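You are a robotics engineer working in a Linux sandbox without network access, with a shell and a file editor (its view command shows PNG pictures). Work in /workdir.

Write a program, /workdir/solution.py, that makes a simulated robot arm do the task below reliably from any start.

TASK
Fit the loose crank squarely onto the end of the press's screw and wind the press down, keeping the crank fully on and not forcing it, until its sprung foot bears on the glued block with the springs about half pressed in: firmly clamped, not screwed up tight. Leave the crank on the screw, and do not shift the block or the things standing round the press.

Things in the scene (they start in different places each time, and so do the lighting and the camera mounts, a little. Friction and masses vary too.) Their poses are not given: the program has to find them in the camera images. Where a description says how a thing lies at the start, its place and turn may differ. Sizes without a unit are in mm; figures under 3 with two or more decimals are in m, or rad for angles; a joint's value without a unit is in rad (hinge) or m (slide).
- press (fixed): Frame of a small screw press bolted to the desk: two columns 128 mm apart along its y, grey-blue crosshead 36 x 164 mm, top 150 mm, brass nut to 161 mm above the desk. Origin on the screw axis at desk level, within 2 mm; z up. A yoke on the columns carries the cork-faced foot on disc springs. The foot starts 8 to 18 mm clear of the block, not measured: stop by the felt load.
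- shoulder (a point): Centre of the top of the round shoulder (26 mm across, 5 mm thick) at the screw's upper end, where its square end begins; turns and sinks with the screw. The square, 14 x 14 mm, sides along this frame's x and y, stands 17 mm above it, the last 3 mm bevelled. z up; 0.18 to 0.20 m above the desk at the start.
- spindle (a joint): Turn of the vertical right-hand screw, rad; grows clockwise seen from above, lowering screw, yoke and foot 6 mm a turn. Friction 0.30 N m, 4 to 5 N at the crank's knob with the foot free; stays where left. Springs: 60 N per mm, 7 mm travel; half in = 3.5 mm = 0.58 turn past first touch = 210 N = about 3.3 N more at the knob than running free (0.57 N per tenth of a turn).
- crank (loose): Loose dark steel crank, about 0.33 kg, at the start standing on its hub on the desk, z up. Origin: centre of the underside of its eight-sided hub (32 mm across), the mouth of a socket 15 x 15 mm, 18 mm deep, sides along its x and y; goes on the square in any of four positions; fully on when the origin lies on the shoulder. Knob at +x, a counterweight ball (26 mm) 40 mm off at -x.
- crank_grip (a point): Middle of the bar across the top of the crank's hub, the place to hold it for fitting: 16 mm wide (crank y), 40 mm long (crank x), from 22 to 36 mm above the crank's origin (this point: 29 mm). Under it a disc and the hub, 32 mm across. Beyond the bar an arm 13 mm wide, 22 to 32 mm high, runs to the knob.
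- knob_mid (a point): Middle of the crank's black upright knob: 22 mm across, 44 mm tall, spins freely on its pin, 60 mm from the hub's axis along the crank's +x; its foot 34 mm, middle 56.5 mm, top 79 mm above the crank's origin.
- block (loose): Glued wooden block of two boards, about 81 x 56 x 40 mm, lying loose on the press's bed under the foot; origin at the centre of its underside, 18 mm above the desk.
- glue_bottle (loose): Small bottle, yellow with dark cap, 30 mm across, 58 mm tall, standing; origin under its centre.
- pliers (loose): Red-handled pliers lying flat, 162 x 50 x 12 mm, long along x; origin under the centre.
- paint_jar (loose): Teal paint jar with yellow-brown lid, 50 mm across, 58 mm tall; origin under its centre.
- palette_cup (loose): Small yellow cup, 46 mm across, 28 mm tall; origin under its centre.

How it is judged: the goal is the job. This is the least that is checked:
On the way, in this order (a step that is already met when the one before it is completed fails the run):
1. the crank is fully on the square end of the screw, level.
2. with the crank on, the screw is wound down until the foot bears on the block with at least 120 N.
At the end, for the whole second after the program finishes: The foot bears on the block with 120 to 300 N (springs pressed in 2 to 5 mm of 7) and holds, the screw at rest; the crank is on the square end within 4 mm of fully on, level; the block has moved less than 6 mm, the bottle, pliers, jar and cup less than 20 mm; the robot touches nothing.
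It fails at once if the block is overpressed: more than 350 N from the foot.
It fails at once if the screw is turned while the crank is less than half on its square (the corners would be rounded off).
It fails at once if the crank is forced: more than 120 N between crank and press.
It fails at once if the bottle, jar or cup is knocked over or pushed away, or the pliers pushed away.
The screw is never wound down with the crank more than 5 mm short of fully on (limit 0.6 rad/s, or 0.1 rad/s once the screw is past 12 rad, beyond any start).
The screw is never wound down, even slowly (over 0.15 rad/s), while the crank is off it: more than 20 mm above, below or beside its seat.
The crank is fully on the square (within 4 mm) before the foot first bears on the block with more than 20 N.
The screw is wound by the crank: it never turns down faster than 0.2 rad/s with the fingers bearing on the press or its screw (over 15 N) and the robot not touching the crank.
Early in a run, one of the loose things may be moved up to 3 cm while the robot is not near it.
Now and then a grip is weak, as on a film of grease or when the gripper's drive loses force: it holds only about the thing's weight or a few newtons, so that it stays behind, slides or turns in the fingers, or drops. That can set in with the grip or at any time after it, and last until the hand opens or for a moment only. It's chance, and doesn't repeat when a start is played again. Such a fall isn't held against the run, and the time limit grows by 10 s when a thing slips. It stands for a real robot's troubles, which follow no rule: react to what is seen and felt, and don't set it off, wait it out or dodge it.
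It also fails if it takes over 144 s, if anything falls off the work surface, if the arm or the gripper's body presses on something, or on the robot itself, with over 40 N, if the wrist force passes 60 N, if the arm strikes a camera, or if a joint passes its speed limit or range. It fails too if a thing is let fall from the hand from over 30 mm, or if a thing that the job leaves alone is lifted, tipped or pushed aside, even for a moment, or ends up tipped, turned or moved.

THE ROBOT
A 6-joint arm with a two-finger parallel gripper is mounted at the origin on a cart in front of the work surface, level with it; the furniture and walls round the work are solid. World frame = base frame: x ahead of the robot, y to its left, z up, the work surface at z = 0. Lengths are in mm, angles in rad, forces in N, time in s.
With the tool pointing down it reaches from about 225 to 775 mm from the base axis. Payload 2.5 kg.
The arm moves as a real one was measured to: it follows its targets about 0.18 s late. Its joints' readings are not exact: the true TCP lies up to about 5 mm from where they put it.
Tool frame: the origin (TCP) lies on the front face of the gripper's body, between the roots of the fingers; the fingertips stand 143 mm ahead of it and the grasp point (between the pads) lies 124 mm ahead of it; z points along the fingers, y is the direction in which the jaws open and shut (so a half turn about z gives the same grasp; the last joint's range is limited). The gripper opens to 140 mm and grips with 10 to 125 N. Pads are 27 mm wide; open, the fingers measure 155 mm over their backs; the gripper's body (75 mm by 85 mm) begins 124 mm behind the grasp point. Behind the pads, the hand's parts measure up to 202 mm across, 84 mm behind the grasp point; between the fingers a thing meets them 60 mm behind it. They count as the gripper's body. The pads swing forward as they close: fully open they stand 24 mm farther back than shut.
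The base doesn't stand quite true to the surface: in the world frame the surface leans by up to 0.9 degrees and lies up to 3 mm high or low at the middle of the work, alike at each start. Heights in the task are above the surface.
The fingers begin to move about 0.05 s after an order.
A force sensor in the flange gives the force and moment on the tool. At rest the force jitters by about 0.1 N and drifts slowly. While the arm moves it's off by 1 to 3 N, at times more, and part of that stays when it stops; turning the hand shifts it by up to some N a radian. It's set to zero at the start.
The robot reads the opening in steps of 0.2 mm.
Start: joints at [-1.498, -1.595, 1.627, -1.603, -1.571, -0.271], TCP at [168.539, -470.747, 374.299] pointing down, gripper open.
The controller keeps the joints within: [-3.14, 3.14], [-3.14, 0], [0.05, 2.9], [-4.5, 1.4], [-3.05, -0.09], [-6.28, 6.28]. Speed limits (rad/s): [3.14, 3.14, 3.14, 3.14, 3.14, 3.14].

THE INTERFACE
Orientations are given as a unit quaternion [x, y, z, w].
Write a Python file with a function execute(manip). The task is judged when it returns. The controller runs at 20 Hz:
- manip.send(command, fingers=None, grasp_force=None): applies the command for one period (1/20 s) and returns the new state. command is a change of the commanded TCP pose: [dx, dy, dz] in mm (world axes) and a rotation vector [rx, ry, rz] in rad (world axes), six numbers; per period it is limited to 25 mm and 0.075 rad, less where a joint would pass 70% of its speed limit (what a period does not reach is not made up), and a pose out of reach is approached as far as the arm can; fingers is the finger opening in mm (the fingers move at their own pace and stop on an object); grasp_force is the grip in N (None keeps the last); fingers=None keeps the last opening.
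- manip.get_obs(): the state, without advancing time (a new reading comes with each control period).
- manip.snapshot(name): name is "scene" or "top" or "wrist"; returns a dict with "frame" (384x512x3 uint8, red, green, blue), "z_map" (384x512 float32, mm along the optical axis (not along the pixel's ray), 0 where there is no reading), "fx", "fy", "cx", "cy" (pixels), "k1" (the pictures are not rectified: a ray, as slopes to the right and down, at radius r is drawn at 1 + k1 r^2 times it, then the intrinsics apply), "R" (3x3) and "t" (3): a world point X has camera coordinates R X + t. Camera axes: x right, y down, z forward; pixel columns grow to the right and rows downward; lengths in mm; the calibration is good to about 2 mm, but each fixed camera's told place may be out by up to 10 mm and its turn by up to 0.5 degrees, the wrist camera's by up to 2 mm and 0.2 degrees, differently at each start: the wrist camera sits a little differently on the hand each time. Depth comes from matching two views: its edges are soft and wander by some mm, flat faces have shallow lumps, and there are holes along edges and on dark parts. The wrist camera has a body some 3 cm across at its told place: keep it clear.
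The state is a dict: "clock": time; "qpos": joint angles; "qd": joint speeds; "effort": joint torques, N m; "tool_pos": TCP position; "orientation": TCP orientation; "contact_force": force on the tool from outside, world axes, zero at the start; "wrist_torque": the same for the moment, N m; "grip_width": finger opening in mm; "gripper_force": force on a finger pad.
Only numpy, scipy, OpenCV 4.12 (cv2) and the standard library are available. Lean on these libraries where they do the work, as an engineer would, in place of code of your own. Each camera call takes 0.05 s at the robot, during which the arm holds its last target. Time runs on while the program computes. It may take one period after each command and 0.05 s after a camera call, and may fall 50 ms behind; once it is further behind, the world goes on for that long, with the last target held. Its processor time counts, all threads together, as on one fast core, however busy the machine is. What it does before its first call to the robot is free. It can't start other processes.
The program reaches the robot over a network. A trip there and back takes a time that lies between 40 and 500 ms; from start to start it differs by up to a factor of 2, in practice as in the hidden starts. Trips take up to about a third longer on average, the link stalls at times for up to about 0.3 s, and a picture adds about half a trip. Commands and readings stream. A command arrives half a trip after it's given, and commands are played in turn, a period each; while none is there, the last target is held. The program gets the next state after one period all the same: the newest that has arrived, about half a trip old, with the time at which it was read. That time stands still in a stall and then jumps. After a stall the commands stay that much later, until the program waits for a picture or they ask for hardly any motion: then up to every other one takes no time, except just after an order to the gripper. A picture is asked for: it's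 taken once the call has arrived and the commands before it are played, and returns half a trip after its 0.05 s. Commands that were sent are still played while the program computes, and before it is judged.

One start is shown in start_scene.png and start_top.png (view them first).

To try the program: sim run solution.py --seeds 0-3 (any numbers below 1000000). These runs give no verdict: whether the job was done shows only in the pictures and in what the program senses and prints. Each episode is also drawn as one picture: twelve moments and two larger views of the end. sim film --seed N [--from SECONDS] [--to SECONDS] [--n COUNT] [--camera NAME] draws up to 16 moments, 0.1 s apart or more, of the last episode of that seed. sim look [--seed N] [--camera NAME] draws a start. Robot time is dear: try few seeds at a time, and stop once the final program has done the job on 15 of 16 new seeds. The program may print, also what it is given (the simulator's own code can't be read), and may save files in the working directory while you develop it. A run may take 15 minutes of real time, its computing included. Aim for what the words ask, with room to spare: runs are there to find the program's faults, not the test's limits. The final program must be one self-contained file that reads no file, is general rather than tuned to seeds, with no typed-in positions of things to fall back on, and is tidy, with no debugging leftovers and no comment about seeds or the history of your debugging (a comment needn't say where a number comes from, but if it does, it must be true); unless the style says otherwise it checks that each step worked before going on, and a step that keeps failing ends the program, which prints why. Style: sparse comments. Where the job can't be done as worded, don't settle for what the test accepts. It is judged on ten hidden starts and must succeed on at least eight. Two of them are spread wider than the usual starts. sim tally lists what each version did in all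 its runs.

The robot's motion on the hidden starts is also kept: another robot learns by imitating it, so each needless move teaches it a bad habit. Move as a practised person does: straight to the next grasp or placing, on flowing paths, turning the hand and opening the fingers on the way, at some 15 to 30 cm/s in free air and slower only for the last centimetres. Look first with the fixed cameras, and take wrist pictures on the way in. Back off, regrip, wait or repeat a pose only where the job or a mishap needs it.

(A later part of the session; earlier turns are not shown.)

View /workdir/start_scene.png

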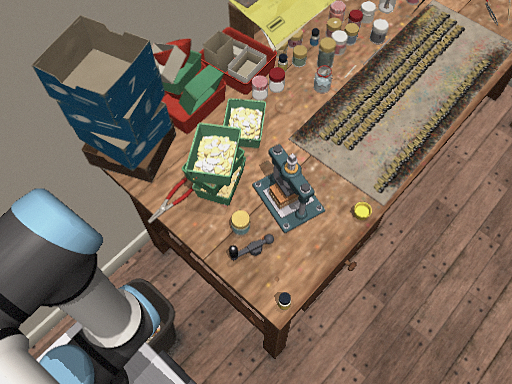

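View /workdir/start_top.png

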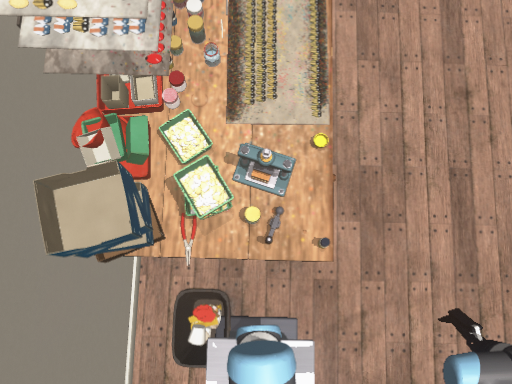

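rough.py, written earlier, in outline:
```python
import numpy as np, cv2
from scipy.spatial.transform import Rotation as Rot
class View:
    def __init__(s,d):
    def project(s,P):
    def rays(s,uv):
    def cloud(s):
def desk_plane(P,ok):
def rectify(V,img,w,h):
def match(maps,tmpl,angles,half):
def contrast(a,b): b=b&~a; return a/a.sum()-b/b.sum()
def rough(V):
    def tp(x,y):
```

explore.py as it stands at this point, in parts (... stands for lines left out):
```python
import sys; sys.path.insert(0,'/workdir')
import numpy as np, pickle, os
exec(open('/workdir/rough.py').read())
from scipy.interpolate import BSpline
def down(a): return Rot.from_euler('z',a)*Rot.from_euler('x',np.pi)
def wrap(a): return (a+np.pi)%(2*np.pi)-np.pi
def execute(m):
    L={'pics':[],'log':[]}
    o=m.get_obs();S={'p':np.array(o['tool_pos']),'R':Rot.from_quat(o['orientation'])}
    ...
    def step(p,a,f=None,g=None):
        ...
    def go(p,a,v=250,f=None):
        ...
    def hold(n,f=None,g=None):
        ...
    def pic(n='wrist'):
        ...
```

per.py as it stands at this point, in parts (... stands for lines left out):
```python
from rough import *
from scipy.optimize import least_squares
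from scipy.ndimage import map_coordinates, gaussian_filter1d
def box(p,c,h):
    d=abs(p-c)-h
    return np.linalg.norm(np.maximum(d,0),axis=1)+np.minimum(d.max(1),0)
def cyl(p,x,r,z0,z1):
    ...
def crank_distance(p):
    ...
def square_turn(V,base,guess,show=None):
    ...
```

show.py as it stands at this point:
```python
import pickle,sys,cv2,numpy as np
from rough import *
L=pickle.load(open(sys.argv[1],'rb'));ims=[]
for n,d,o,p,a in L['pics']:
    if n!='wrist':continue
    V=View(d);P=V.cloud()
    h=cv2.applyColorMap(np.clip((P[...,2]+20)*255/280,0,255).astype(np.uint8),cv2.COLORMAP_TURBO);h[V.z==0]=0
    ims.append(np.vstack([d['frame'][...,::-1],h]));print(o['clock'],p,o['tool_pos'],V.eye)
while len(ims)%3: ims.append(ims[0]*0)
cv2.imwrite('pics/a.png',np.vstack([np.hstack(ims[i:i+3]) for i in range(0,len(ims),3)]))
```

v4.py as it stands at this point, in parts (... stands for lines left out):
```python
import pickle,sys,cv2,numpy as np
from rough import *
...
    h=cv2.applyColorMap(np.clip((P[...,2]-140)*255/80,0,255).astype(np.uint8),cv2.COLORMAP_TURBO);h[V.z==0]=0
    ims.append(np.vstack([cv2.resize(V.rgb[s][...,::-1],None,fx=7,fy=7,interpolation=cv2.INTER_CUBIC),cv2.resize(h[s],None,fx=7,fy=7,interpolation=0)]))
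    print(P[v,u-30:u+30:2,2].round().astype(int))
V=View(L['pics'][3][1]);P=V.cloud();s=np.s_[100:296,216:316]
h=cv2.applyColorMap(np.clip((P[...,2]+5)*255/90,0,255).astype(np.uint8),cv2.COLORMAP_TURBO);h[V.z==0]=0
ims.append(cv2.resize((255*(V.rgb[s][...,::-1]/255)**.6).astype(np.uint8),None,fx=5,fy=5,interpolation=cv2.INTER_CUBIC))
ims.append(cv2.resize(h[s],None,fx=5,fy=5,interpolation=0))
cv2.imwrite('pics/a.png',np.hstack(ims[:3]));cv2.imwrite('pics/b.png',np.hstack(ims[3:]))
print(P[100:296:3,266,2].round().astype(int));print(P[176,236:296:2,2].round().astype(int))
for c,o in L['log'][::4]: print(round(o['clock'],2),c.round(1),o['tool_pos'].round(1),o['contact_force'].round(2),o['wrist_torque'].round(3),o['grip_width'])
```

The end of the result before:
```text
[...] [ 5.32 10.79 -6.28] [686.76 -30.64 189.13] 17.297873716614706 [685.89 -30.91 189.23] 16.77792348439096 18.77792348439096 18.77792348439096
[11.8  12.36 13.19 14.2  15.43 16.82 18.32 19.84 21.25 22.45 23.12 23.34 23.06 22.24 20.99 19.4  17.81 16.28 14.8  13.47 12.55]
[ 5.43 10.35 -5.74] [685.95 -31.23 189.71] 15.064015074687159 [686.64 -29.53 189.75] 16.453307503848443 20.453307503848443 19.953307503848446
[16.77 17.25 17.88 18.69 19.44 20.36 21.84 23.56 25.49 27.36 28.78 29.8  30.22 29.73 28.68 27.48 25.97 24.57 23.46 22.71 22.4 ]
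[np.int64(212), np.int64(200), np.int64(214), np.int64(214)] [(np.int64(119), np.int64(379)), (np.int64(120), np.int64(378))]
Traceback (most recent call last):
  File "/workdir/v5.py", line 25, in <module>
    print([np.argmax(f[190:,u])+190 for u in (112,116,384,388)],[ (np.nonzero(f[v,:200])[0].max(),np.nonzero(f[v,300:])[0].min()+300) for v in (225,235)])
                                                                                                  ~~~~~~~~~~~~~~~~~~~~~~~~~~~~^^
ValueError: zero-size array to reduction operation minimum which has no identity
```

```bash
cd /workdir; cat > flow.py <<'E'
import sys; sys.path.insert(0,'/workdir')
import numpy as np, pickle, os
exec(open('/workdir/rough.py').read())
exec(open('/workdir/per.py').read().replace('from rough import *',''))
def down(a): return Rot.from_euler('z',a)*Rot.from_euler('x',np.pi)
def wrap(a,p=2*np.pi): return (a+p/2)%p-p/2
def execute(m):
    L={'pics':[],'log':[],'marks':{}}
    try: run(m,L)
    finally:
        i=0
        while os.path.exists(f'/workdir/data/f{i}.pkl'): i+=1
        pickle.dump(L,open(f'/workdir/data/f{i}.pkl','wb'));print('saved',i)
def run(m,L):
    np.set_printoptions(precision=2,suppress=True,linewidth=200)
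    o=m.get_obs();S={'p':np.array(o['tool_pos']),'R':Rot.from_quat(o['orientation']),'T':Rot.identity()}
    x=S['R'].apply([1,0,0]);S['a']=np.arctan2(x[1],x[0])
    def mark(n): L['marks'][n]=len(L['log'])
    def step(p,a,f=None,g=None):
        R=S['T']*down(a);o=m.send(np.r_[p-S['p'],(R*S['R'].inv()).as_rotvec()],f,g);S.update(p=np.array(p),R=R,a=a);L['log'].append((np.r_[p,a],o));return o
    def go(p,a,v=250,f=None):
        p0,a0=S['p'],S['a'];p=np.array(p,float);n=int(max(np.linalg.norm(p-p0)/v*1.5,abs(a-a0)/1.3*1.5,.5)*20)+1
        for s in np.arange(1,n+1)/n:
            s=s*s*(3-2*s);step(p0+(p-p0)*s,a0+(a-a0)*s,f)
    def hold(n,f=None,g=None):
        for _ in range(n):o=step(S['p'],S['a'],f,g)
        return o
    def pic(n='wrist'):
        d=m.snapshot(n);L['pics'].append((n,d,m.get_obs(),S['p'].copy(),S['a']));return View(d)
    def screw(V,s):
        P=V.cloud();ok=V.z>0
        p=P[ok&(P[...,2]>172)&(P[...,2]<222)&(np.hypot(P[...,0]-s[0],P[...,1]-s[1])<35)]
        top=np.percentile(p[:,2],85);q=p[p[:,2]>top-6];c=np.r_[np.median(q[:,:2],0),top-17]
        def f(x):
            q=Rot.from_euler('z',x[3]/10).inv().apply(p-x[:3])
            return np.minimum(cyl(q,0,13,-15,0),box(q,(0,0,0),(7,7,17)))
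        z=((q[:,0]-c[0])+1j*(q[:,1]-c[1]))**4;a=np.angle(-z.sum())/4
        r=least_squares(f,np.r_[c,a*10],loss='cauchy',f_scale=1)
        t,s,s2=square_turn(V,r.x[:3],r.x[3]/10)
        print('screw',r.x[:3],np.degrees([r.x[3]/10,t[s.argmax()]]))
        return np.r_[r.x[:3],(r.x[3]/10+t[s.argmax()])/2]
    w,press,crank=rough(pic('top'))
    Z=np.array([0,0,1.]);c=np.array([crank[1],crank[2],0.]);s=np.array([press[1],press[2],0.])
    side=1 if np.cos(crank[3]-np.arctan2(*(s-c)[1::-1]))>0 else -1
    a=crank[3]+(0 if side>0 else np.pi);a=S['a']+wrap(a-S['a']);e=np.array([np.cos(a),np.sin(a),0]);n=np.array([-e[1],e[0],0])
    go(c+Z*400,a,f=44)
    go(s+Z*362-e*72,a);hold(6);A=[screw(pic(),s)]
    go(s+Z*370-e*35+n*70,a);hold(6);A+=[screw(pic(),s)]
    go(s+Z*370-e*70-n*55,a);hold(6);A+=[screw(pic(),s)]
    go(c+Z*400,a);go(c+Z*260,a);hold(6);V=pic()
    P=V.cloud();ok=V.z>0;w=desk_plane(P,ok);H=P[...,2]-P[...,:2]@w[:2]-w[2]
    up=np.r_[-w[:2],1];up/=np.linalg.norm(up);S['T']=T=Rot.from_rotvec(np.cross(Z,up))
    p=P[ok&(H>12)&(H<88)&(np.hypot(P[...,0]-c[0],P[...,1]-c[1])<95)][::2]
    r=least_squares(lambda x:crank_distance((T*Rot.from_euler('z',x[3]/50)).inv().apply(p-x[:3])),[*c,crank[3]*50],loss='cauchy',f_scale=1.5)
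    print('crank',side,r.x[:3],np.degrees(r.x[3]/50),w*[1e3,1e3,1])
    c=r.x[:3];a=a+wrap(r.x[3]/50-a,np.pi);G=168
    go(c+up*220,a);go(c+up*G,a,v=100);hold(6);mark('close');o=hold(20,f=0,g=60);print('width',o['grip_width'],o['contact_force'],o['tool_pos']-S['p'])
    go(c+Z*400,a);mark('carry')
    for off in((70,55),(35,-70),(70,-55)):
        go(s+Z*400-e*off[0]-n*off[1],a);hold(6);V=pic();A+=[screw(V,s)]
    A=np.array(A);b=a+wrap(np.angle(np.exp(4j*A[:,3]).sum())/4-a,np.pi/2);sh=A[3:,:3].mean(0)
    L['screw']=A;L['up']=up
    go(sh+up*(G+30),b);go(sh+up*(G+19),b,v=60);hold(12);mark('insert');F0=np.mean([o['contact_force'] for _,o in L['log'][-4:]],0)
    h=19
    for i in range(250):
        o=step(sh+up*(G+h),b);hm=(o['tool_pos']-sh)@up-G;F=o['contact_force']-F0
        if F[2]>8:break
        h=max(h-.25,hm-(1.5 if hm>12 or hm<3 else 4))
    o=hold(12);print('stop',h,(o['tool_pos']-sh)@up-G,o['contact_force']-F0)
    if hm>5: return
    go(sh+up*(G+hm+.7),b);hold(6);mark('twist')
    for sg in(1,-1):
        T0=np.mean([o['wrist_torque'] for _,o in L['log'][-4:]],0) if sg>0 else T0
        for i in range(150):
            o=step(S['p'],S['a']+sg*np.radians(.12))
            if -sg*(o['wrist_torque']-T0)[2]>.08 and i>15: break
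        x=Rot.from_quat(o['orientation']).apply([1,0,0]);print('twist',np.degrees(wrap(np.arctan2(x[1],x[0])-b)))
        go(S['p'],b);hold(8)
    mark('release');hold(8,f=44)
    e=T.apply([np.cos(b),np.sin(b),0])*side;n=np.cross(up,e);cen=S['p']+up*15
    go(cen+up*5,b);go(cen+e*60,b,v=120);hold(6);mark('knob');o=hold(20,f=0,g=30);print('width',o['grip_width'],o['contact_force']);mark('wind')
    th=0;F0=o['contact_force']
    hist=[]
    for i in range(500):
        th+=.075*min(1,(i+1)/10)
        o=step(cen+60*(e*np.cos(th)-n*np.sin(th))-up*th*6/2/np.pi,b)
        d=o['tool_pos']-cen;tm=np.arctan2(-d@n,d@e);tm=th+wrap(tm-th);tg=-e*np.sin(tm)-n*np.cos(tm)
        hist.append((tm,-(o['contact_force']-F0)@tg));Hh=np.array(hist)
        if np.linalg.norm(o['contact_force']-F0)>35: print('force');break
        if tm>7.5:
            base=Hh[(Hh[:,0]>1)&(Hh[:,0]<7.3),1].mean()
            if Hh[-8:,1].mean()>base+2.2: print('load',tm,th,base);break
        if th>23.5:break
    mark('stop');hold(25);mark('open');hold(10,f=44);go(S['p']+up*70,b);hold(6);pic()
    L['cen']=(cen,e,n)
E
sim run flow.py --seeds 0
```

```text
seed 0: ran (57.92 s, 0.75 s of it while the program computed)
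  peaks (forces smoothed over 0.04 s; joint_speed as a share of its limit): {'wrist_N': 12.29, 'joint_speed': 0.26}
  printed:
    screw [686.84 -30.27 189.55] [16.1 18.6]
    screw [686.   -31.43 189.27] [19.37 18.37]
    screw [686.65 -29.11 190.  ] [22.43 18.93]
    crank -1 [442.89 -44.84  -2.43] 126.59580664573845 [ 5.2   9.09 -4.24]
    width 12.374999999999998 [-2.72  0.9   8.46] [ 0.26 -0.08  0.48]
    screw [687.24 -28.95 190.01] [23.05 19.05]
    screw [685.73 -31.   189.07] [23.38 15.38]
    screw [685.82 -31.75 189.14] [21.95 17.45]
    stop -0.8015235115128405 0.5113997051504668 [-2.02  2.13 15.47]
    twist 4.38920391935985
    twist -6.321430332498717
    width 20.7 [ 0.14 -0.16  0.61]
    load 14.791333605828068 15.78749999999994 5.062010514868397
    saved 0
seed 0 drawn, picture: /workdir/pics/film_4_0.png
1 run
```

View /workdir/pics/film_4_0.png

```bash
cd /workdir; cat > plot.py <<'E'
import cv2,numpy as np
COL=[(0,0,220),(0,150,0),(220,0,0),(0,0,0),(200,0,200)]
def panel(x,ys,title,W=1500,H=230,marks=None):
    im=np.full((H,W,3),255,np.uint8);ys=[np.asarray(y) for y in ys];lo=min(np.nanmin(y) for y in ys);hi=max(np.nanmax(y) for y in ys)+1e-9
    X=lambda v:(60+(v-x.min())/(x.max()-x.min())*(W-70));Y=lambda v:(H-20-(v-lo)/(hi-lo)*(H-35))
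    def ticks(a,b,n):
        s=10**np.floor(np.log10((b-a)/n));s*=[k for k in(1,2,5,10) if (b-a)/s/k<=n][0];return np.arange(np.ceil(a/s),b/s)*s
    for t in ticks(lo,hi,8):cv2.line(im,(60,int(Y(t))),(W,int(Y(t))),(220,)*3);cv2.putText(im,f'{t:.4g}',(2,int(Y(t))+4),0,.4,(0,0,0))
    for t in ticks(x.min(),x.max(),25):cv2.line(im,(int(X(t)),0),(int(X(t)),H-20),(220,)*3);cv2.putText(im,f'{t:.4g}',(int(X(t))-8,H-5),0,.4,(0,0,0))
    for y,c in zip(ys,COL):cv2.polylines(im,[np.c_[X(x),Y(y)].astype(np.int32)],False,c,1,cv2.LINE_AA)
    for k,v in (marks or {}).items():cv2.putText(im,'|'+k,(int(X(v)),28),0,.4,(0,0,0))
    cv2.putText(im,title,(70,12),0,.45,(0,0,0));return im
E
cat > v6.py <<'E'
from plot import *
import pickle,sys
L=pickle.load(open(sys.argv[1],'rb'));M=L['marks']
g=lambda k:np.array([o[k] for _,o in L['log']]);C=np.array([c for c,_ in L['log']])
t,P,F,T,Wd,GF=[g(k) for k in('clock','tool_pos','contact_force','wrist_torque','grip_width','gripper_force')]
s=slice(M['close']-10,M['wind']);mk={k:t[v] for k,v in M.items()}
s2=slice(M['insert'],M['release'])
cv2.imwrite('pics/a.png',np.vstack([panel(t[s],F[s].T,'F',marks=mk),panel(t[s],T[s].T,'T'),panel(t[s],[Wd[s],GF[s]],'w'),panel(t[s2],[P[s2,2],C[s2,2]],'z'),panel(t[s2],F[s2].T,'F'),panel(t[s2],[T[s2,2],(C[s2,3]-C[s2,3][0])*2],'Tz')]))
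cen,e,n=L['cen'];up=L['up'];s=slice(M['wind'],M['open']);d=P[s]-cen;th=np.unwrap(np.arctan2(-d@n,d@e))
rad=np.outer(np.cos(th),e)-np.outer(np.sin(th),n);tg=np.cross(rad,up);F0=F[M['wind']-3:M['wind']].mean(0);T0=T[M['wind']-3:M['wind']].mean(0)
f=F[s]-F0;m=T[s]-T0;x=th
cv2.imwrite('pics/b.png',np.vstack([panel(x,[-(f*tg).sum(1),(f*rad).sum(1),f@up],'tan,rad,up',H=350),panel(x,[(m*rad).sum(1),(m*tg).sum(1),m@up],'M rad,tan,up',H=350),panel(x,[(d*rad).sum(1)-60,d@up+th*6/2/np.pi],'r,z'),panel(x,[Wd[s]],'w',H=120),panel(t[s],[-(f*tg).sum(1),(m*rad).sum(1)*4],'time')]))
E
python3 v6.py data/f0.pkl; cp pics/a.png pics/c.png; python3 show.py data/f0.pkl
```

View /workdir/pics/c.png

View /workdir/pics/b.png

View /workdir/pics/a.png

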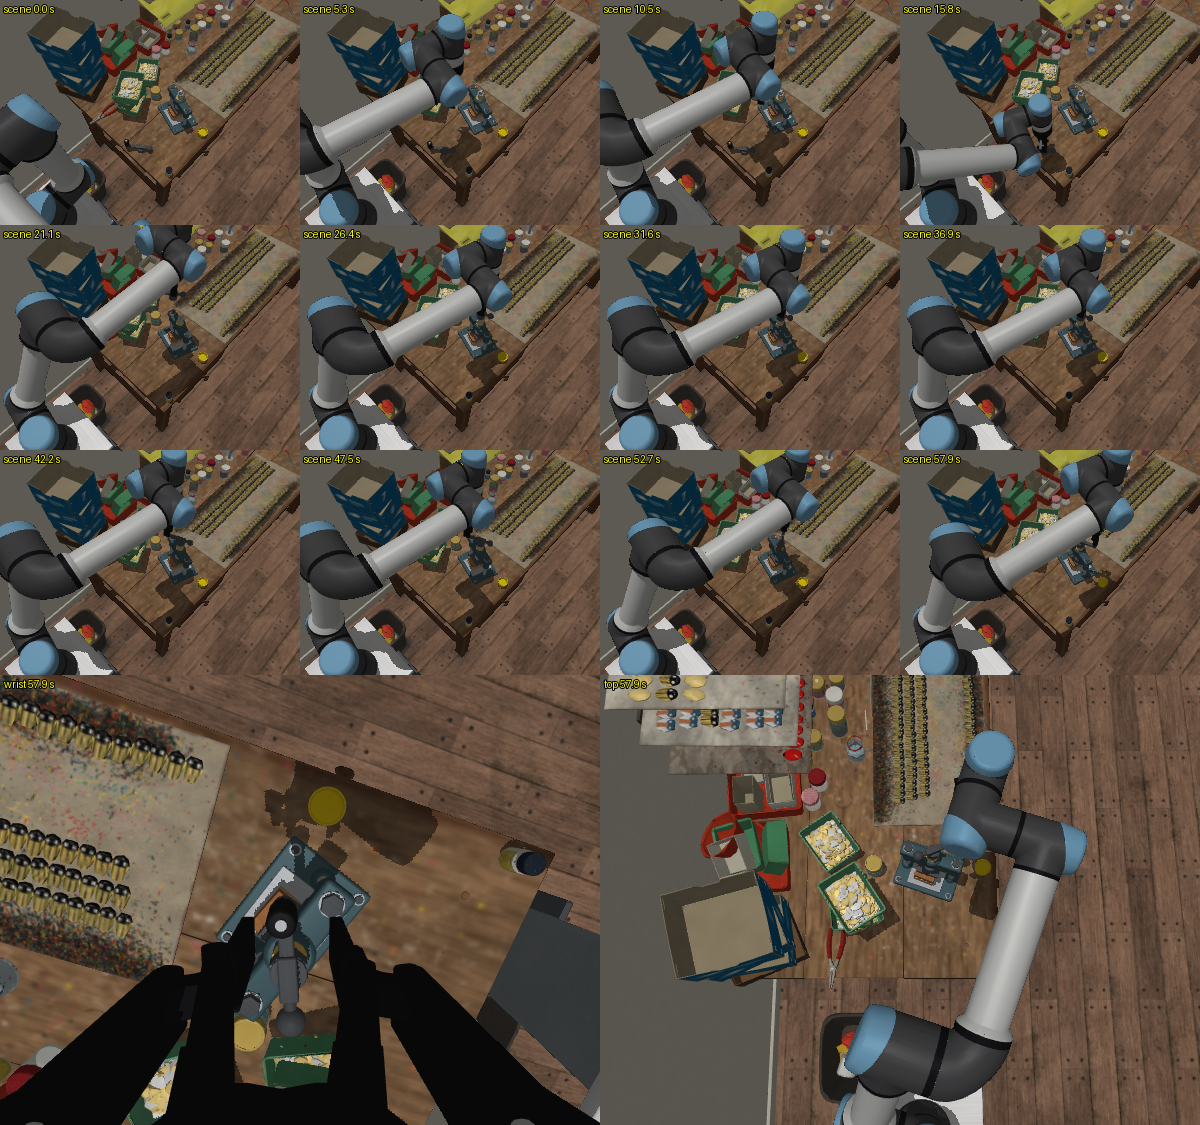

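```text
6.2333 [641.67237378  30.73677426 362.        ] [641.61090253  30.72097788 361.9925554 ] [679.99487719 -30.19084146 441.41000427]
7.9583 [719.61260112  44.67667965 370.        ] [719.59630759  44.67200188 369.9907343 ] [758.40948542 -16.07033548 449.24253364]
9.7167 [599.56310528  -4.70062839 370.        ] [599.63832366  -4.67558669 370.01104698] [639.49406805 -65.07199683 449.5295756 ]
12.6833 [443. -26. 260.] [443.00271137 -26.00224959 260.02968732] [482.14393634 -86.68620306 340.08857946]
18.7417 [599.56310528  -4.70062839 400.        ] [599.44720439  -4.71632881 399.60639556] [635.69818645 -67.37167618 478.45634044]
20.475 [719.61260112  44.67667965 400.        ] [719.51564888  44.62647818 399.51304567] [756.35477093 -17.92231157 478.36320925]
22.1333 [686.24428818  63.0221339  400.        ] [686.26777216  63.00741788 399.57208063] [7.24120080e+02 3.99819826e-01 4.78644244e+02]
56.4333 [700.50012625 -90.70576782 428.13257693] [700.51605001 -90.70792983 428.02511373] [ 717.9843482  -161.3791991   505.66418885]
```

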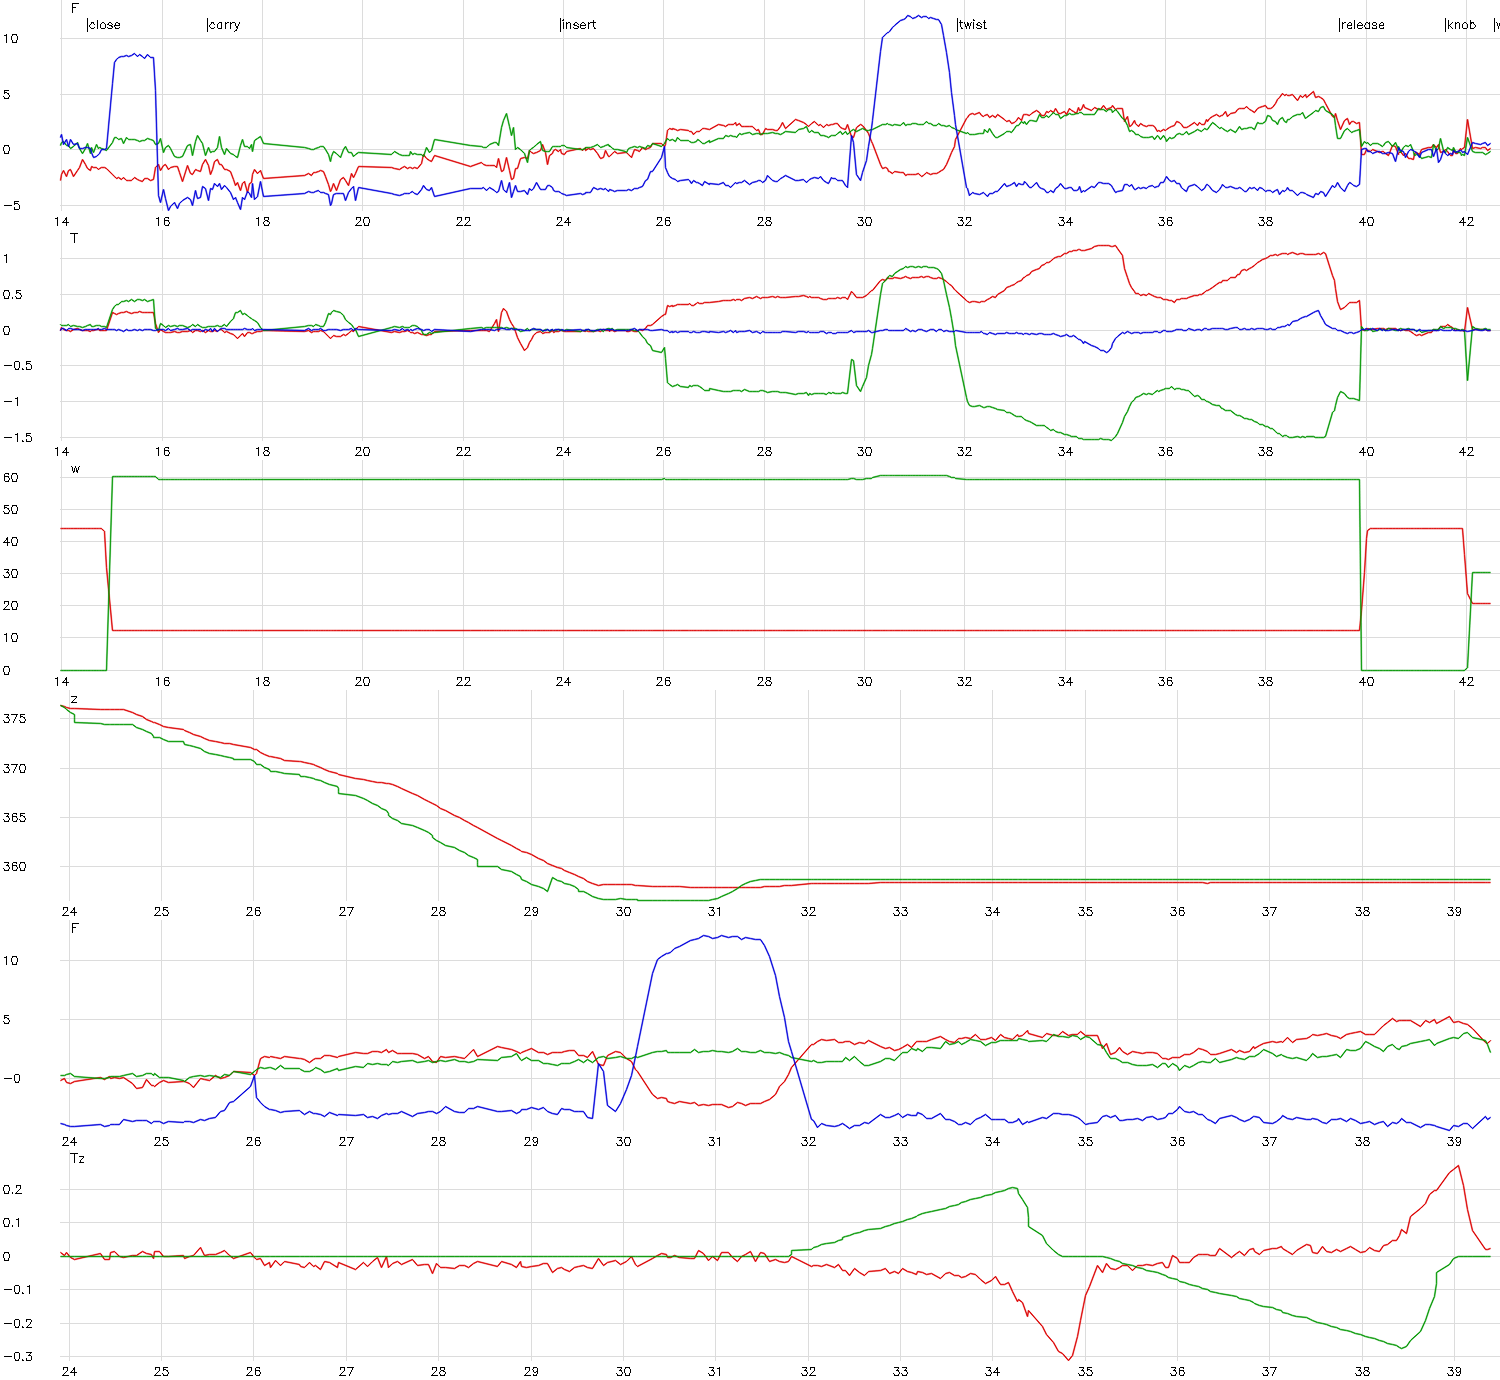

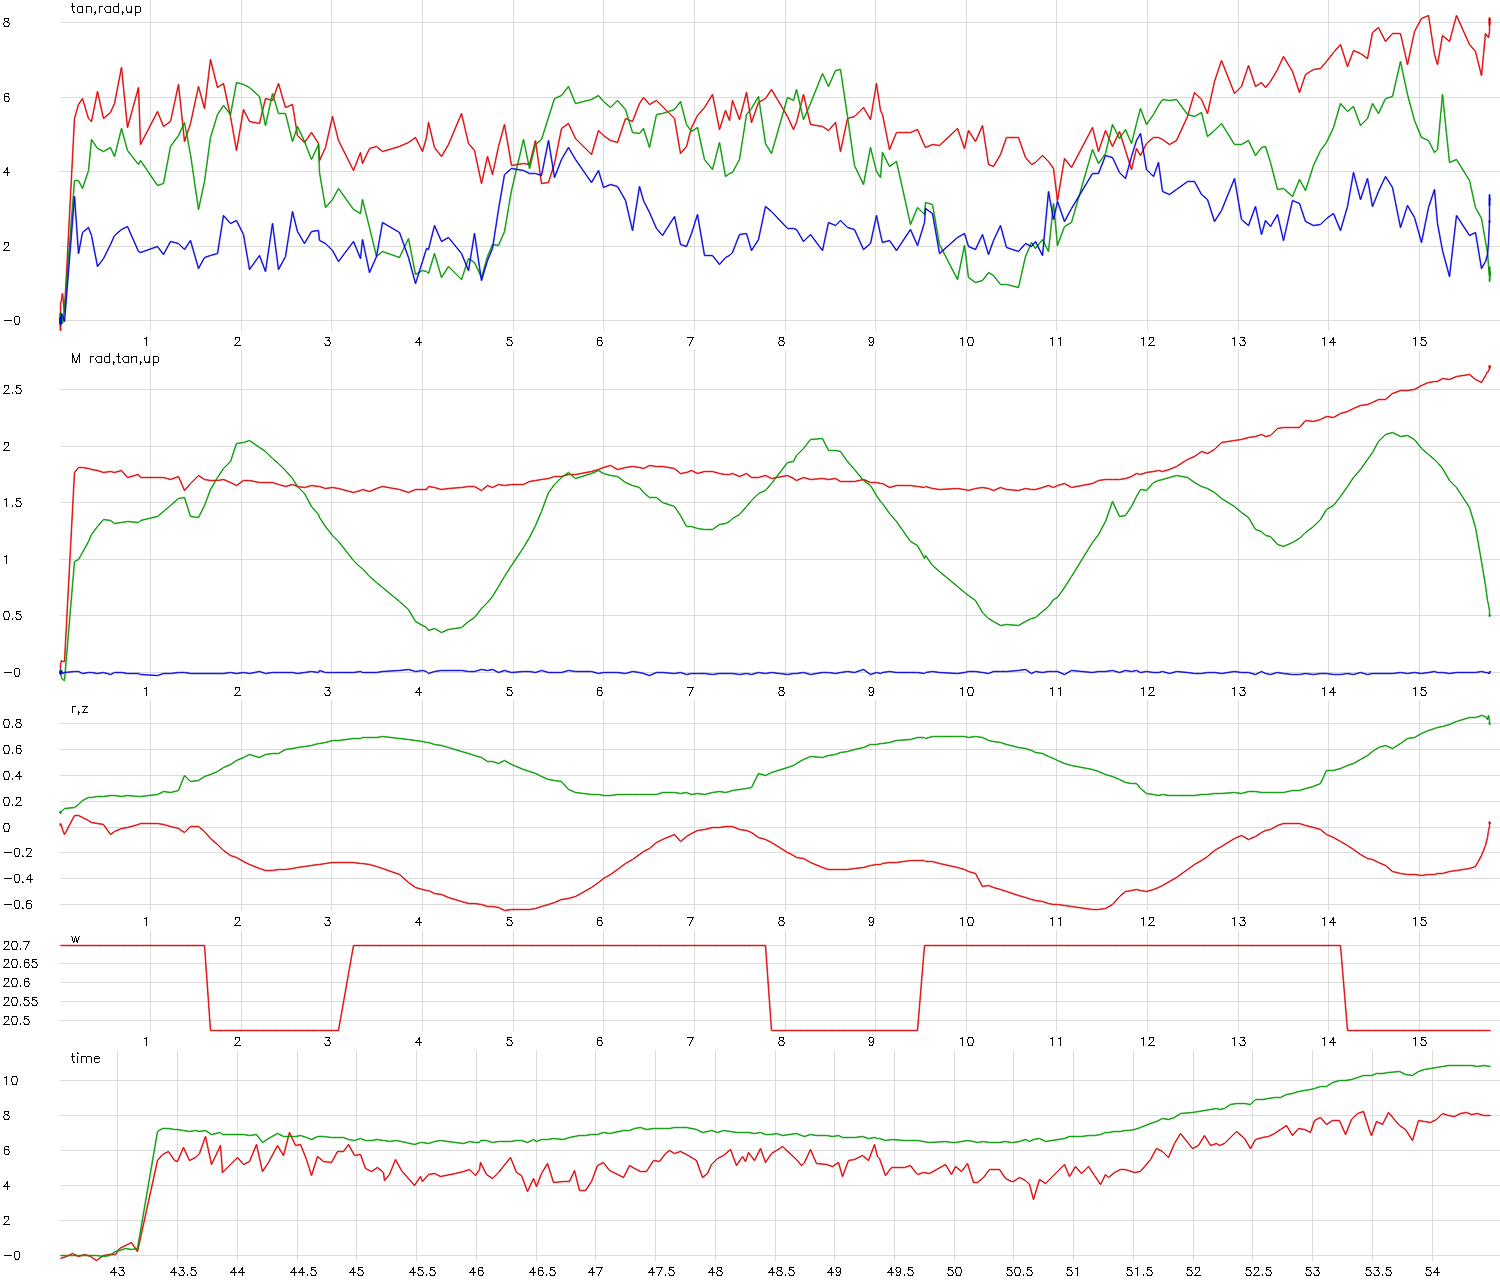

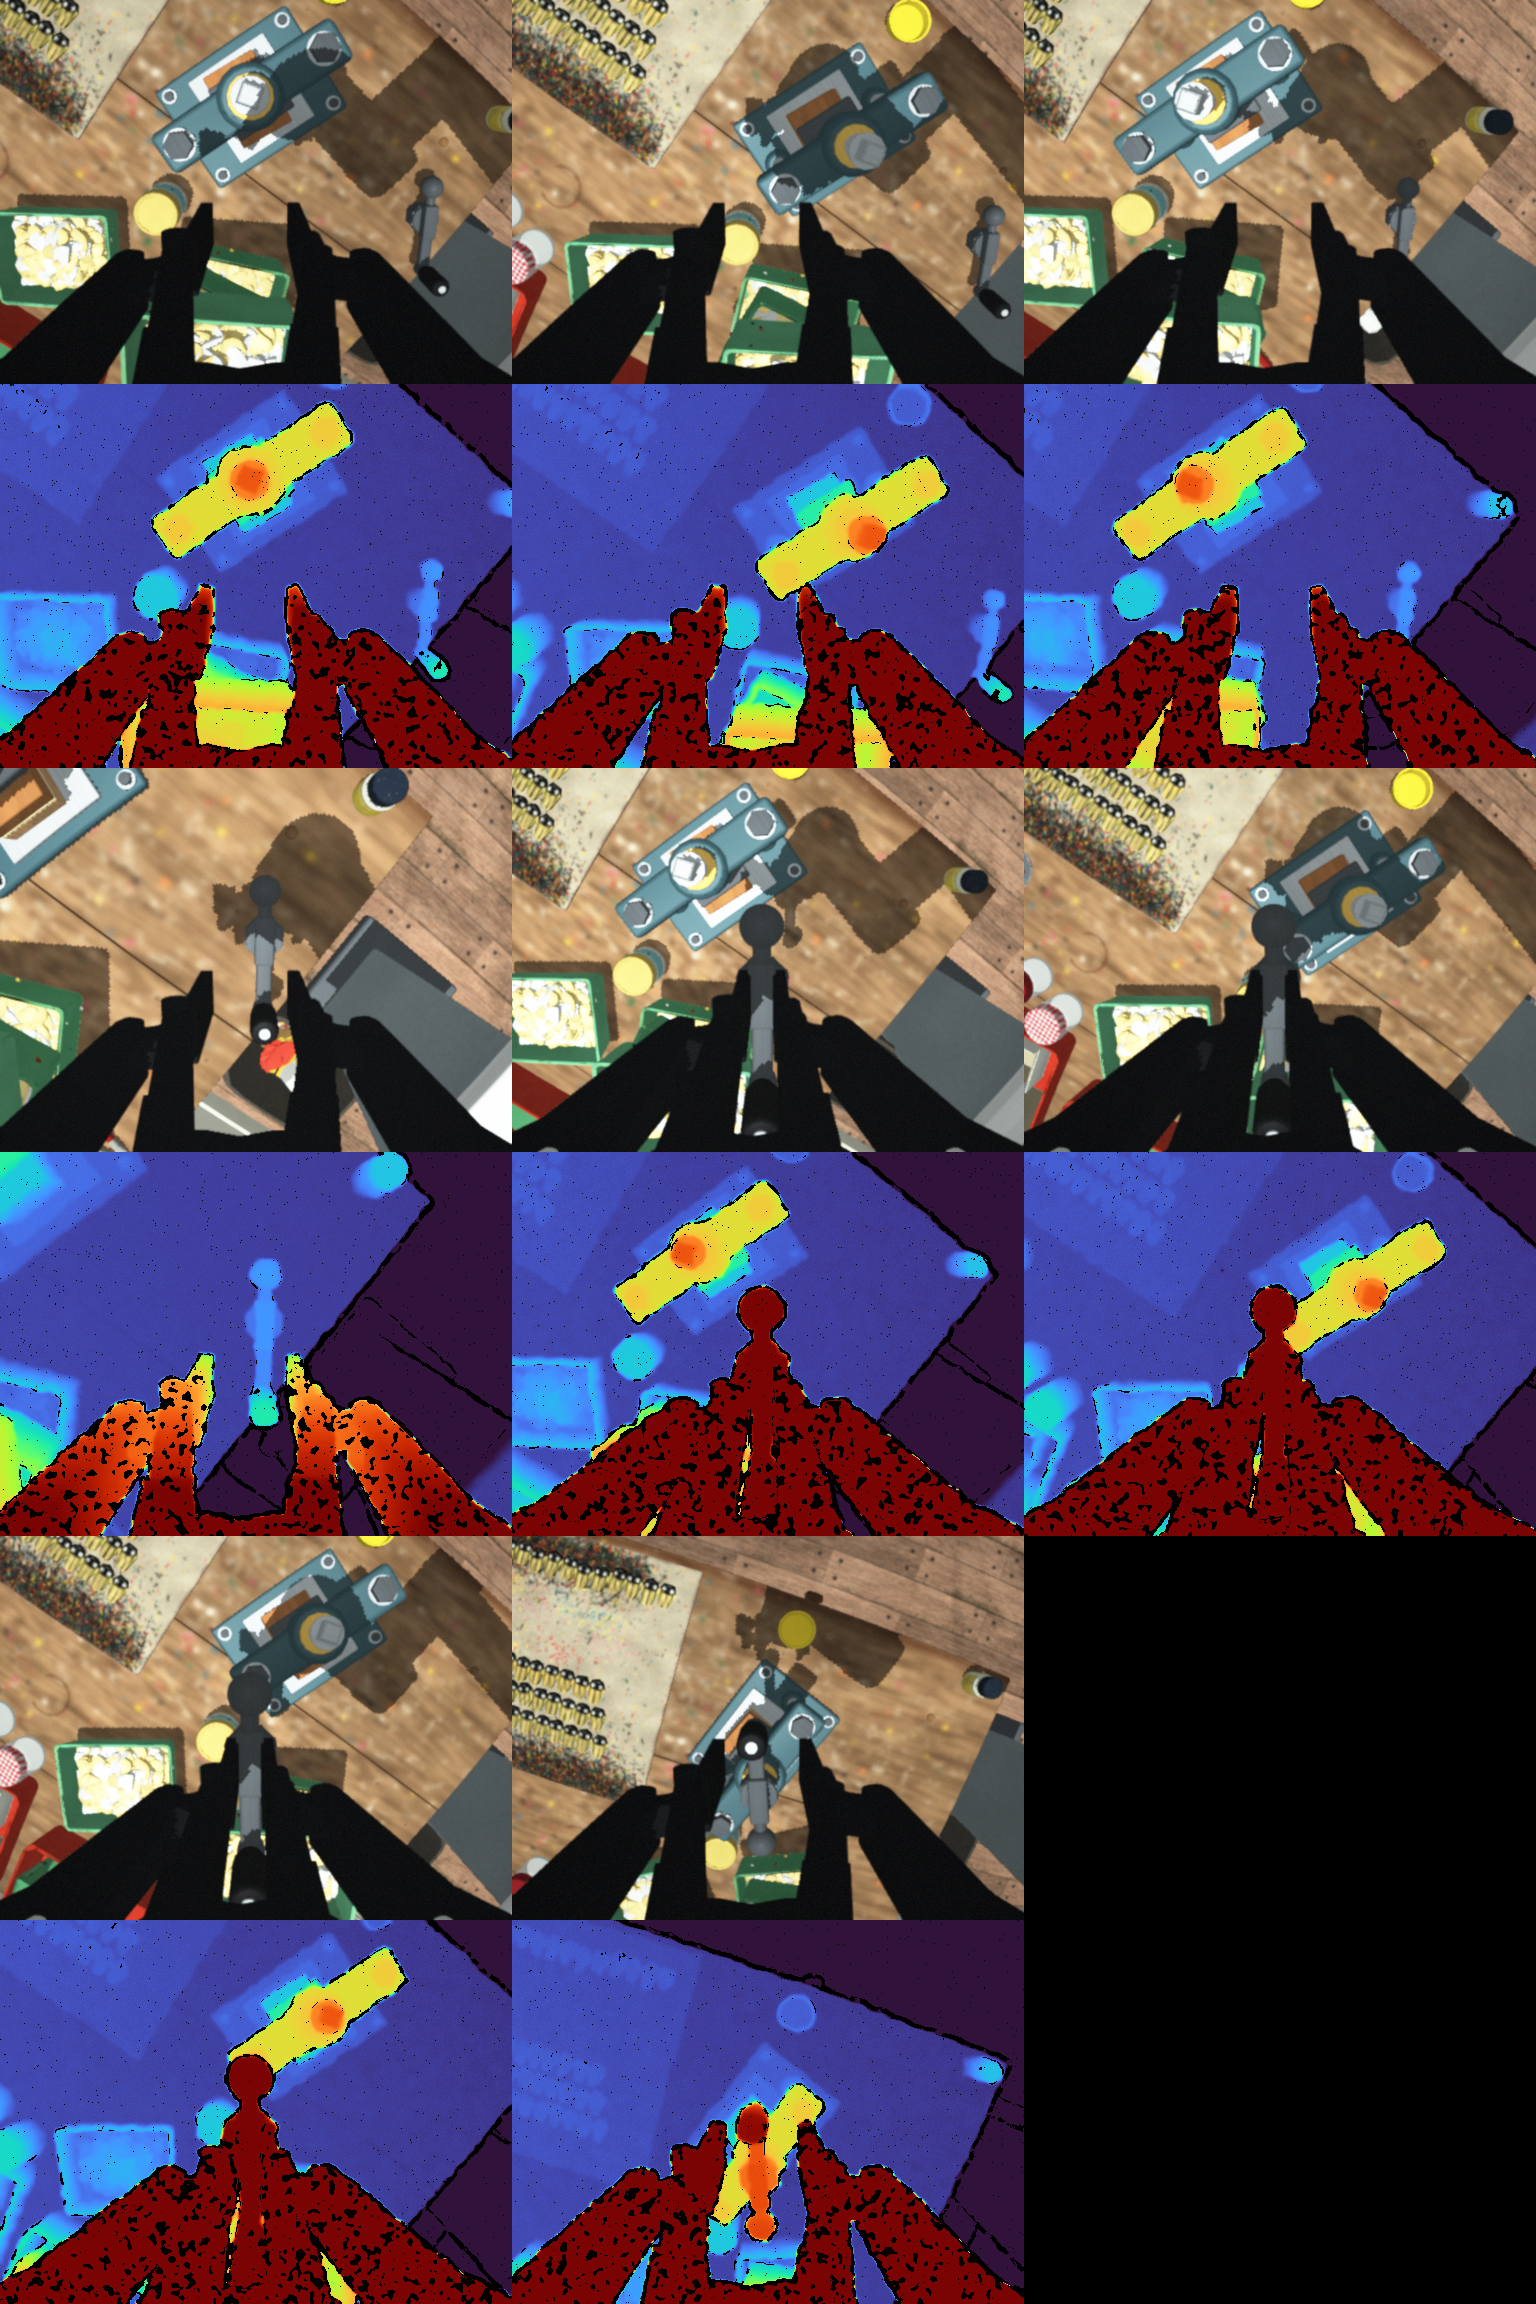

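```bash
cd /workdir; cat > v7.py <<'E'
from per import *
import pickle
E=pickle.load(open('data/e0.pkl','rb'))['pics'];F=pickle.load(open('data/f0.pkl','rb'))['pics']
ims=[]
for p in [E[k] for k in(4,5,6)]+[F[k] for k in(1,2,3,5,6,7)]:
    V=View(p[1]);y,x=np.mgrid[-20:20:.1,-20:20:.1];a=np.radians(18.3)
    uv=V.project(np.stack([686.4+x*np.cos(a)+y*np.sin(a),-30.3+x*np.sin(a)-y*np.cos(a),0*x+189.5+15],-1)).astype(np.float32)
    im=cv2.remap(V.rgb[...,::-1].copy(),uv,None,cv2.INTER_CUBIC)
    for k in(130,270):
        for j in(130,270):cv2.circle(im,(k,j),2,(0,0,255),-1)
    ims.append(im);print(im[200,100:300:8,1])
cv2.imwrite('pics/a.png',np.vstack([np.hstack(ims[i:i+3]) for i in(0,3,6)]))
E
python3 v7.py
```

View /workdir/pics/a.png

```text
[127 126 126 126 110 114 123 128 127 127 128 128 127 127 128 137 191 245
 247 231 192 212 250 250 250]
[100 121 127 124 117 116 124 127 130 129 129 130 130 130 130 130 132 128
 126 120 110 106 107 120 130]
[133 131 124 112 116 136 166 176 223 253 254 253 252 249 253 253 253 253
 253 227 159 130 135 137 145]
[131 132 132 129 111 113 187 245 248 249 249 249 249 249 249 249 249 249
 248 234 187 199 245 249 249]
[ 70  65  69 100 117 128 130 131 129 128 129 131 129 129 131 130 131 126
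 120 114 111 111 109 110 111]
[219 141 112 113 141 190 228 249 251 252 252 252 252 251 251 251 251 251
 251 248 220 226 247 233 157]
[245 194 125 116 142 194 236 250 253 253 253 253 253 253 253 253 253 253
 253 252 237 228 247 248 221]
[ 64  64  88 120 122 128 135 136 134 137 135 136 136 138 137 135 136 133
 131 123 116 117 113 115 117]
[ 65 105 131 133 125 121 130 135 137 136 136 138 139 138 134 137 137 137
 133 125 119 112 109 113 124]
```

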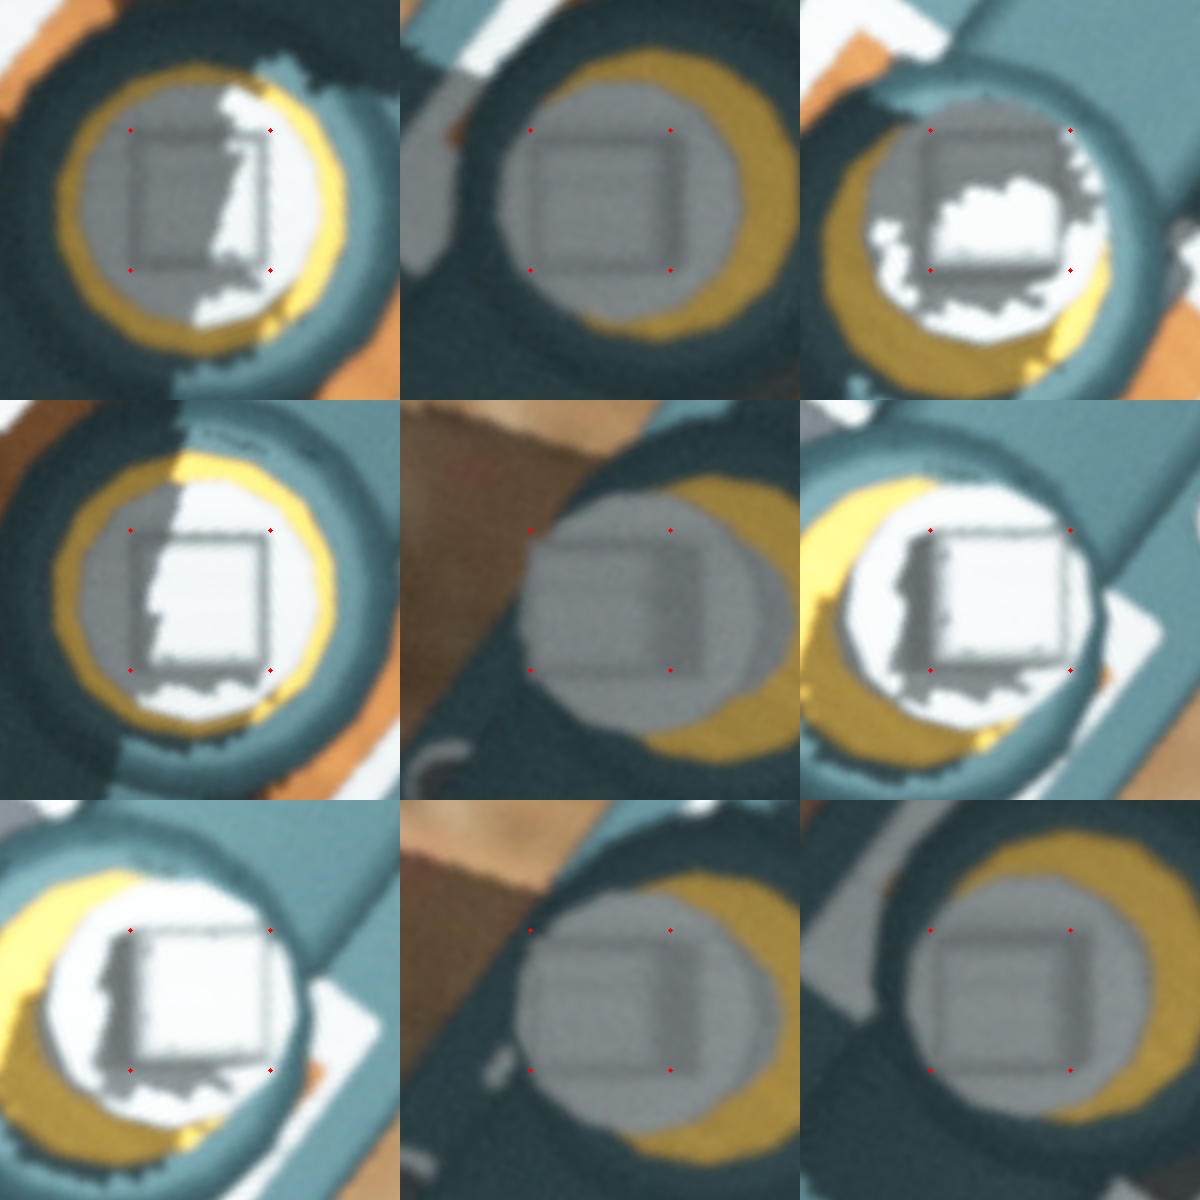

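```bash
cd /workdir; cat >> per.py <<'E'
def turn2(V,c,guess,sig=.8,s0=2.5,along=5.,nz=.004,wp=.02):
    g=np.log(V.rgb.astype(np.float32).mean(2)+5)
    st=.25;x,y=np.meshgrid(*[np.arange(-14,14.01,st)]*2)
    ca,sa=np.cos(guess),np.sin(guess)
    uv=V.project(c+np.stack([x*ca-y*sa,x*sa+y*ca,0*x+15],-1))
    I=cv2.remap(g,uv.astype(np.float32),None,cv2.INTER_CUBIC)
    I=cv2.GaussianBlur(I,(0,0),sig/st);gy,gx=np.gradient(I,st)
    A=[];M=[]
    for r,s,n,t in((x,y,gx,gy),(y,x,gy,-gx)):
        m=(abs(abs(r)-6.7)<2.6)&(abs(s)<along)
        A.append(np.arctan(t[m]/(n[m]+1e-9)));M.append(np.hypot(n[m],t[m]))
    A=np.concatenate(A);M=np.concatenate(M)
    s=np.hypot(np.radians(s0),nz/M*.5);w=M**2/(M**2+wp**2)
    T=np.radians(np.arange(-20,20.1,.2))
    sc=(w/s*np.exp(-.5*((A-T[:,None])/s)**2)).sum(1)
    return guess+T[sc.argmax()],sc.max()
def screw2(V,s):
    P=V.cloud();ok=V.z>0
    m=ok&(P[...,2]>172)&(P[...,2]<222)&(np.hypot(P[...,0]-s[0],P[...,1]-s[1])<30);p=P[m]
    top=np.percentile(p[:,2],85);top=np.median(p[p[:,2]>top-4,2])
    sq=p[p[:,2]>top-8.5];sq=V.eye+(sq-V.eye)*((top-3-V.eye[2])/(sq[:,2:]-V.eye[2]))
    hull=cv2.convexHull(p[:,:2].astype(np.float32))
    uv=np.argwhere(m)[:,::-1];h=cv2.convexHull(uv.astype(np.int32));k=np.zeros(m.shape,np.uint8);cv2.fillConvexPoly(k,h,1)
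    r=V.rays(np.argwhere(k)[:,::-1].astype(float));sh=V.eye+r*((top-19-V.eye[2])/r[:,2:])
    c=sq.mean(0);z=((sq[:,0]-c[0])+1j*(sq[:,1]-c[1]))**4
    return c,sh.mean(0),top,np.angle(-z.sum())/4
E
cat > v8.py <<'E'
from per import *
import pickle
np.set_printoptions(precision=2,suppress=True,linewidth=200)
E=pickle.load(open('data/e0.pkl','rb'))['pics'];F=pickle.load(open('data/f0.pkl','rb'))['pics']
Vs=[View(p[1]) for p in [E[k] for k in(4,5,6)]+[F[k] for k in(1,2,3,5,6,7)]]
S=[screw2(V,(686,-30)) for V in Vs]
for V,s in zip(Vs,S):print(V.eye,s[0][:2],s[1][:2],round(s[2],1),np.degrees(s[3]).round(1))
for sig in(.5,.8):
 for s0 in(2,4):
  for al in(4,5):
    r=np.degrees([turn2(V,np.r_[s[0][:2],s[2]-17],s[3],sig,s0,al)[0] for V,s in zip(Vs,S)]);print(sig,s0,al,r,r.std().round(2))
g=pickle.load(open('data/g0.pkl','rb'));o=g['obs'];Rt=Rot.from_quat(o['orientation']).as_matrix();V=View(g['wrist']);Rm=Rt.T@V.R.T;tm=Rt.T@(V.eye-o['tool_pos'])
print(Rot.from_matrix(Rm).as_rotvec().tolist(),tm)
for k in(5,6,7):
    V=View(F[k][1]);P=V.cloud();Rt=V.R.T@Rm.T;tp=V.eye-Rt@tm;Q=((P-tp)@Rt)[V.z>0]
    print(tp-F[k][2]['tool_pos'])
    R0=Rot.from_euler('y',np.pi);Q=R0.inv().apply(Q-[0,0,168])
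    fing=(abs(Q[:,0])<24)&(abs(Q[:,1])>5.5)|(Q[:,2]>90)|(abs(Q[:,0])<30)&(Q[:,2]>42)
    q=Q[(crank_distance(Q)<8)&~fing]
    for nm,f,x0 in(('xyz',lambda x:crank_distance(q-x),[0,0,0.]),('pitch',lambda x:crank_distance(Rot.from_euler('y',x[3]/50).inv().apply(q-x[:3])),[0,0,0,0.])):
        r=least_squares(f,x0,loss='cauchy',f_scale=1);print(nm,len(q),r.x,np.median(abs(r.fun)))
    b=q[q[:,0]<-28];r=least_squares(lambda x:np.linalg.norm(b-x[:3],axis=1)-x[3],[-40,0,27,13],loss='cauchy',f_scale=.7);print(r.x)
    print([np.median(q[(abs(q[:,0]-x)<4)&(abs(q[:,1])<3),2]).round(1) for x in(-24,-12,0,12,28,38)])
E
python3 v8.py
```

```text
[687.67 -39.53 479.27] [686.54 -30.4 ] [686.93 -30.56] 206.1 22.2
[719.29 -15.1  479.28] [686.44 -30.73] [686.16 -30.79] 205.9 16.5
[676.86 -73.62 459.36] [686.37 -30.95] [686.47 -30.22] 206.3 18.8
[679.99 -30.19 441.41] [686.47 -30.41] [686.44 -30.14] 206.3 15.7
[758.41 -16.07 449.24] [687.47 -31.39] [686.65 -31.41] 205.7 17.3
[639.49 -65.07 449.53] [685.47 -30.1 ] [686.38 -29.92] 206.5 23.4
[635.7  -67.37 478.46] [685.88 -29.62] [686.54 -29.94] 206.5 20.2
[756.35 -17.92 478.36] [687.35 -30.95] [686.32 -31.42] 205.6 19.5
[724.12   0.4  478.64] [686.69 -30.81] [686.48 -30.83] 205.8 18.8
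0.5 2 4 [18.63 19.26 18.56 18.65 17.27 18.44 18.43 20.48 18.4 ] 0.8
0.5 2 5 [18.83 19.06 18.56 18.65 18.07 18.64 18.43 20.08 18.2 ] 0.56
0.5 4 4 [18.43 18.86 18.56 18.45 17.87 18.64 18.63 19.88 17.8 ] 0.57
0.5 4 5 [18.63 18.66 18.76 18.25 18.47 18.64 18.43 19.48 18.  ] 0.39
0.8 2 4 [19.23 18.06 18.36 18.85 16.87 18.24 18.23 19.48 18.  ] 0.73
0.8 2 5 [19.23 17.66 18.36 18.85 17.27 18.44 18.23 19.28 18.  ] 0.64
0.8 4 4 [19.03 17.86 18.36 18.65 17.47 18.24 18.23 19.08 17.8 ] 0.52
0.8 4 5 [19.03 17.66 18.56 18.45 17.67 18.24 18.23 18.88 17.8 ] 0.47
[-0.16743875744088177, -0.16758600625450432, 1.5653379666428486] [ 71.9    6.53 -79.36]
[-1.05 -0.3  -0.08]
xyz 5222 [ 0.55  2.1  -0.14] 0.47349826180059296
pitch 5222 [ 0.37  2.08 -0.15  0.18] 0.46898010219353914
[-40.16   1.86  27.61  12.35]
[np.float64(32.1), np.float64(36.0), np.float64(35.9), np.float64(36.0), np.float64(31.9), np.float64(31.9)]
[-0.46 -0.21 -0.09]
xyz 5272 [ 0.49  1.94 -0.25] 0.5010571218598852
pitch 5272 [ 0.4   1.93 -0.25  0.09] 0.5020336922671511
[-40.36   1.63  27.48  12.25]
[np.float64(31.9), np.float64(35.8), np.float64(35.8), np.float64(35.8), np.float64(31.7), np.float64(31.9)]
[ 0.57 -0.27  0.12]
xyz 5359 [ 0.53  1.89 -0.26] 0.478276558066586
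pitch 5359 [ 0.45  1.88 -0.26  0.08] 0.4760602414184323
[-40.21   1.78  27.26  12.46]
[np.float64(31.8), np.float64(35.8), np.float64(35.8), np.float64(35.8), np.float64(31.7), np.float64(31.7)]
```

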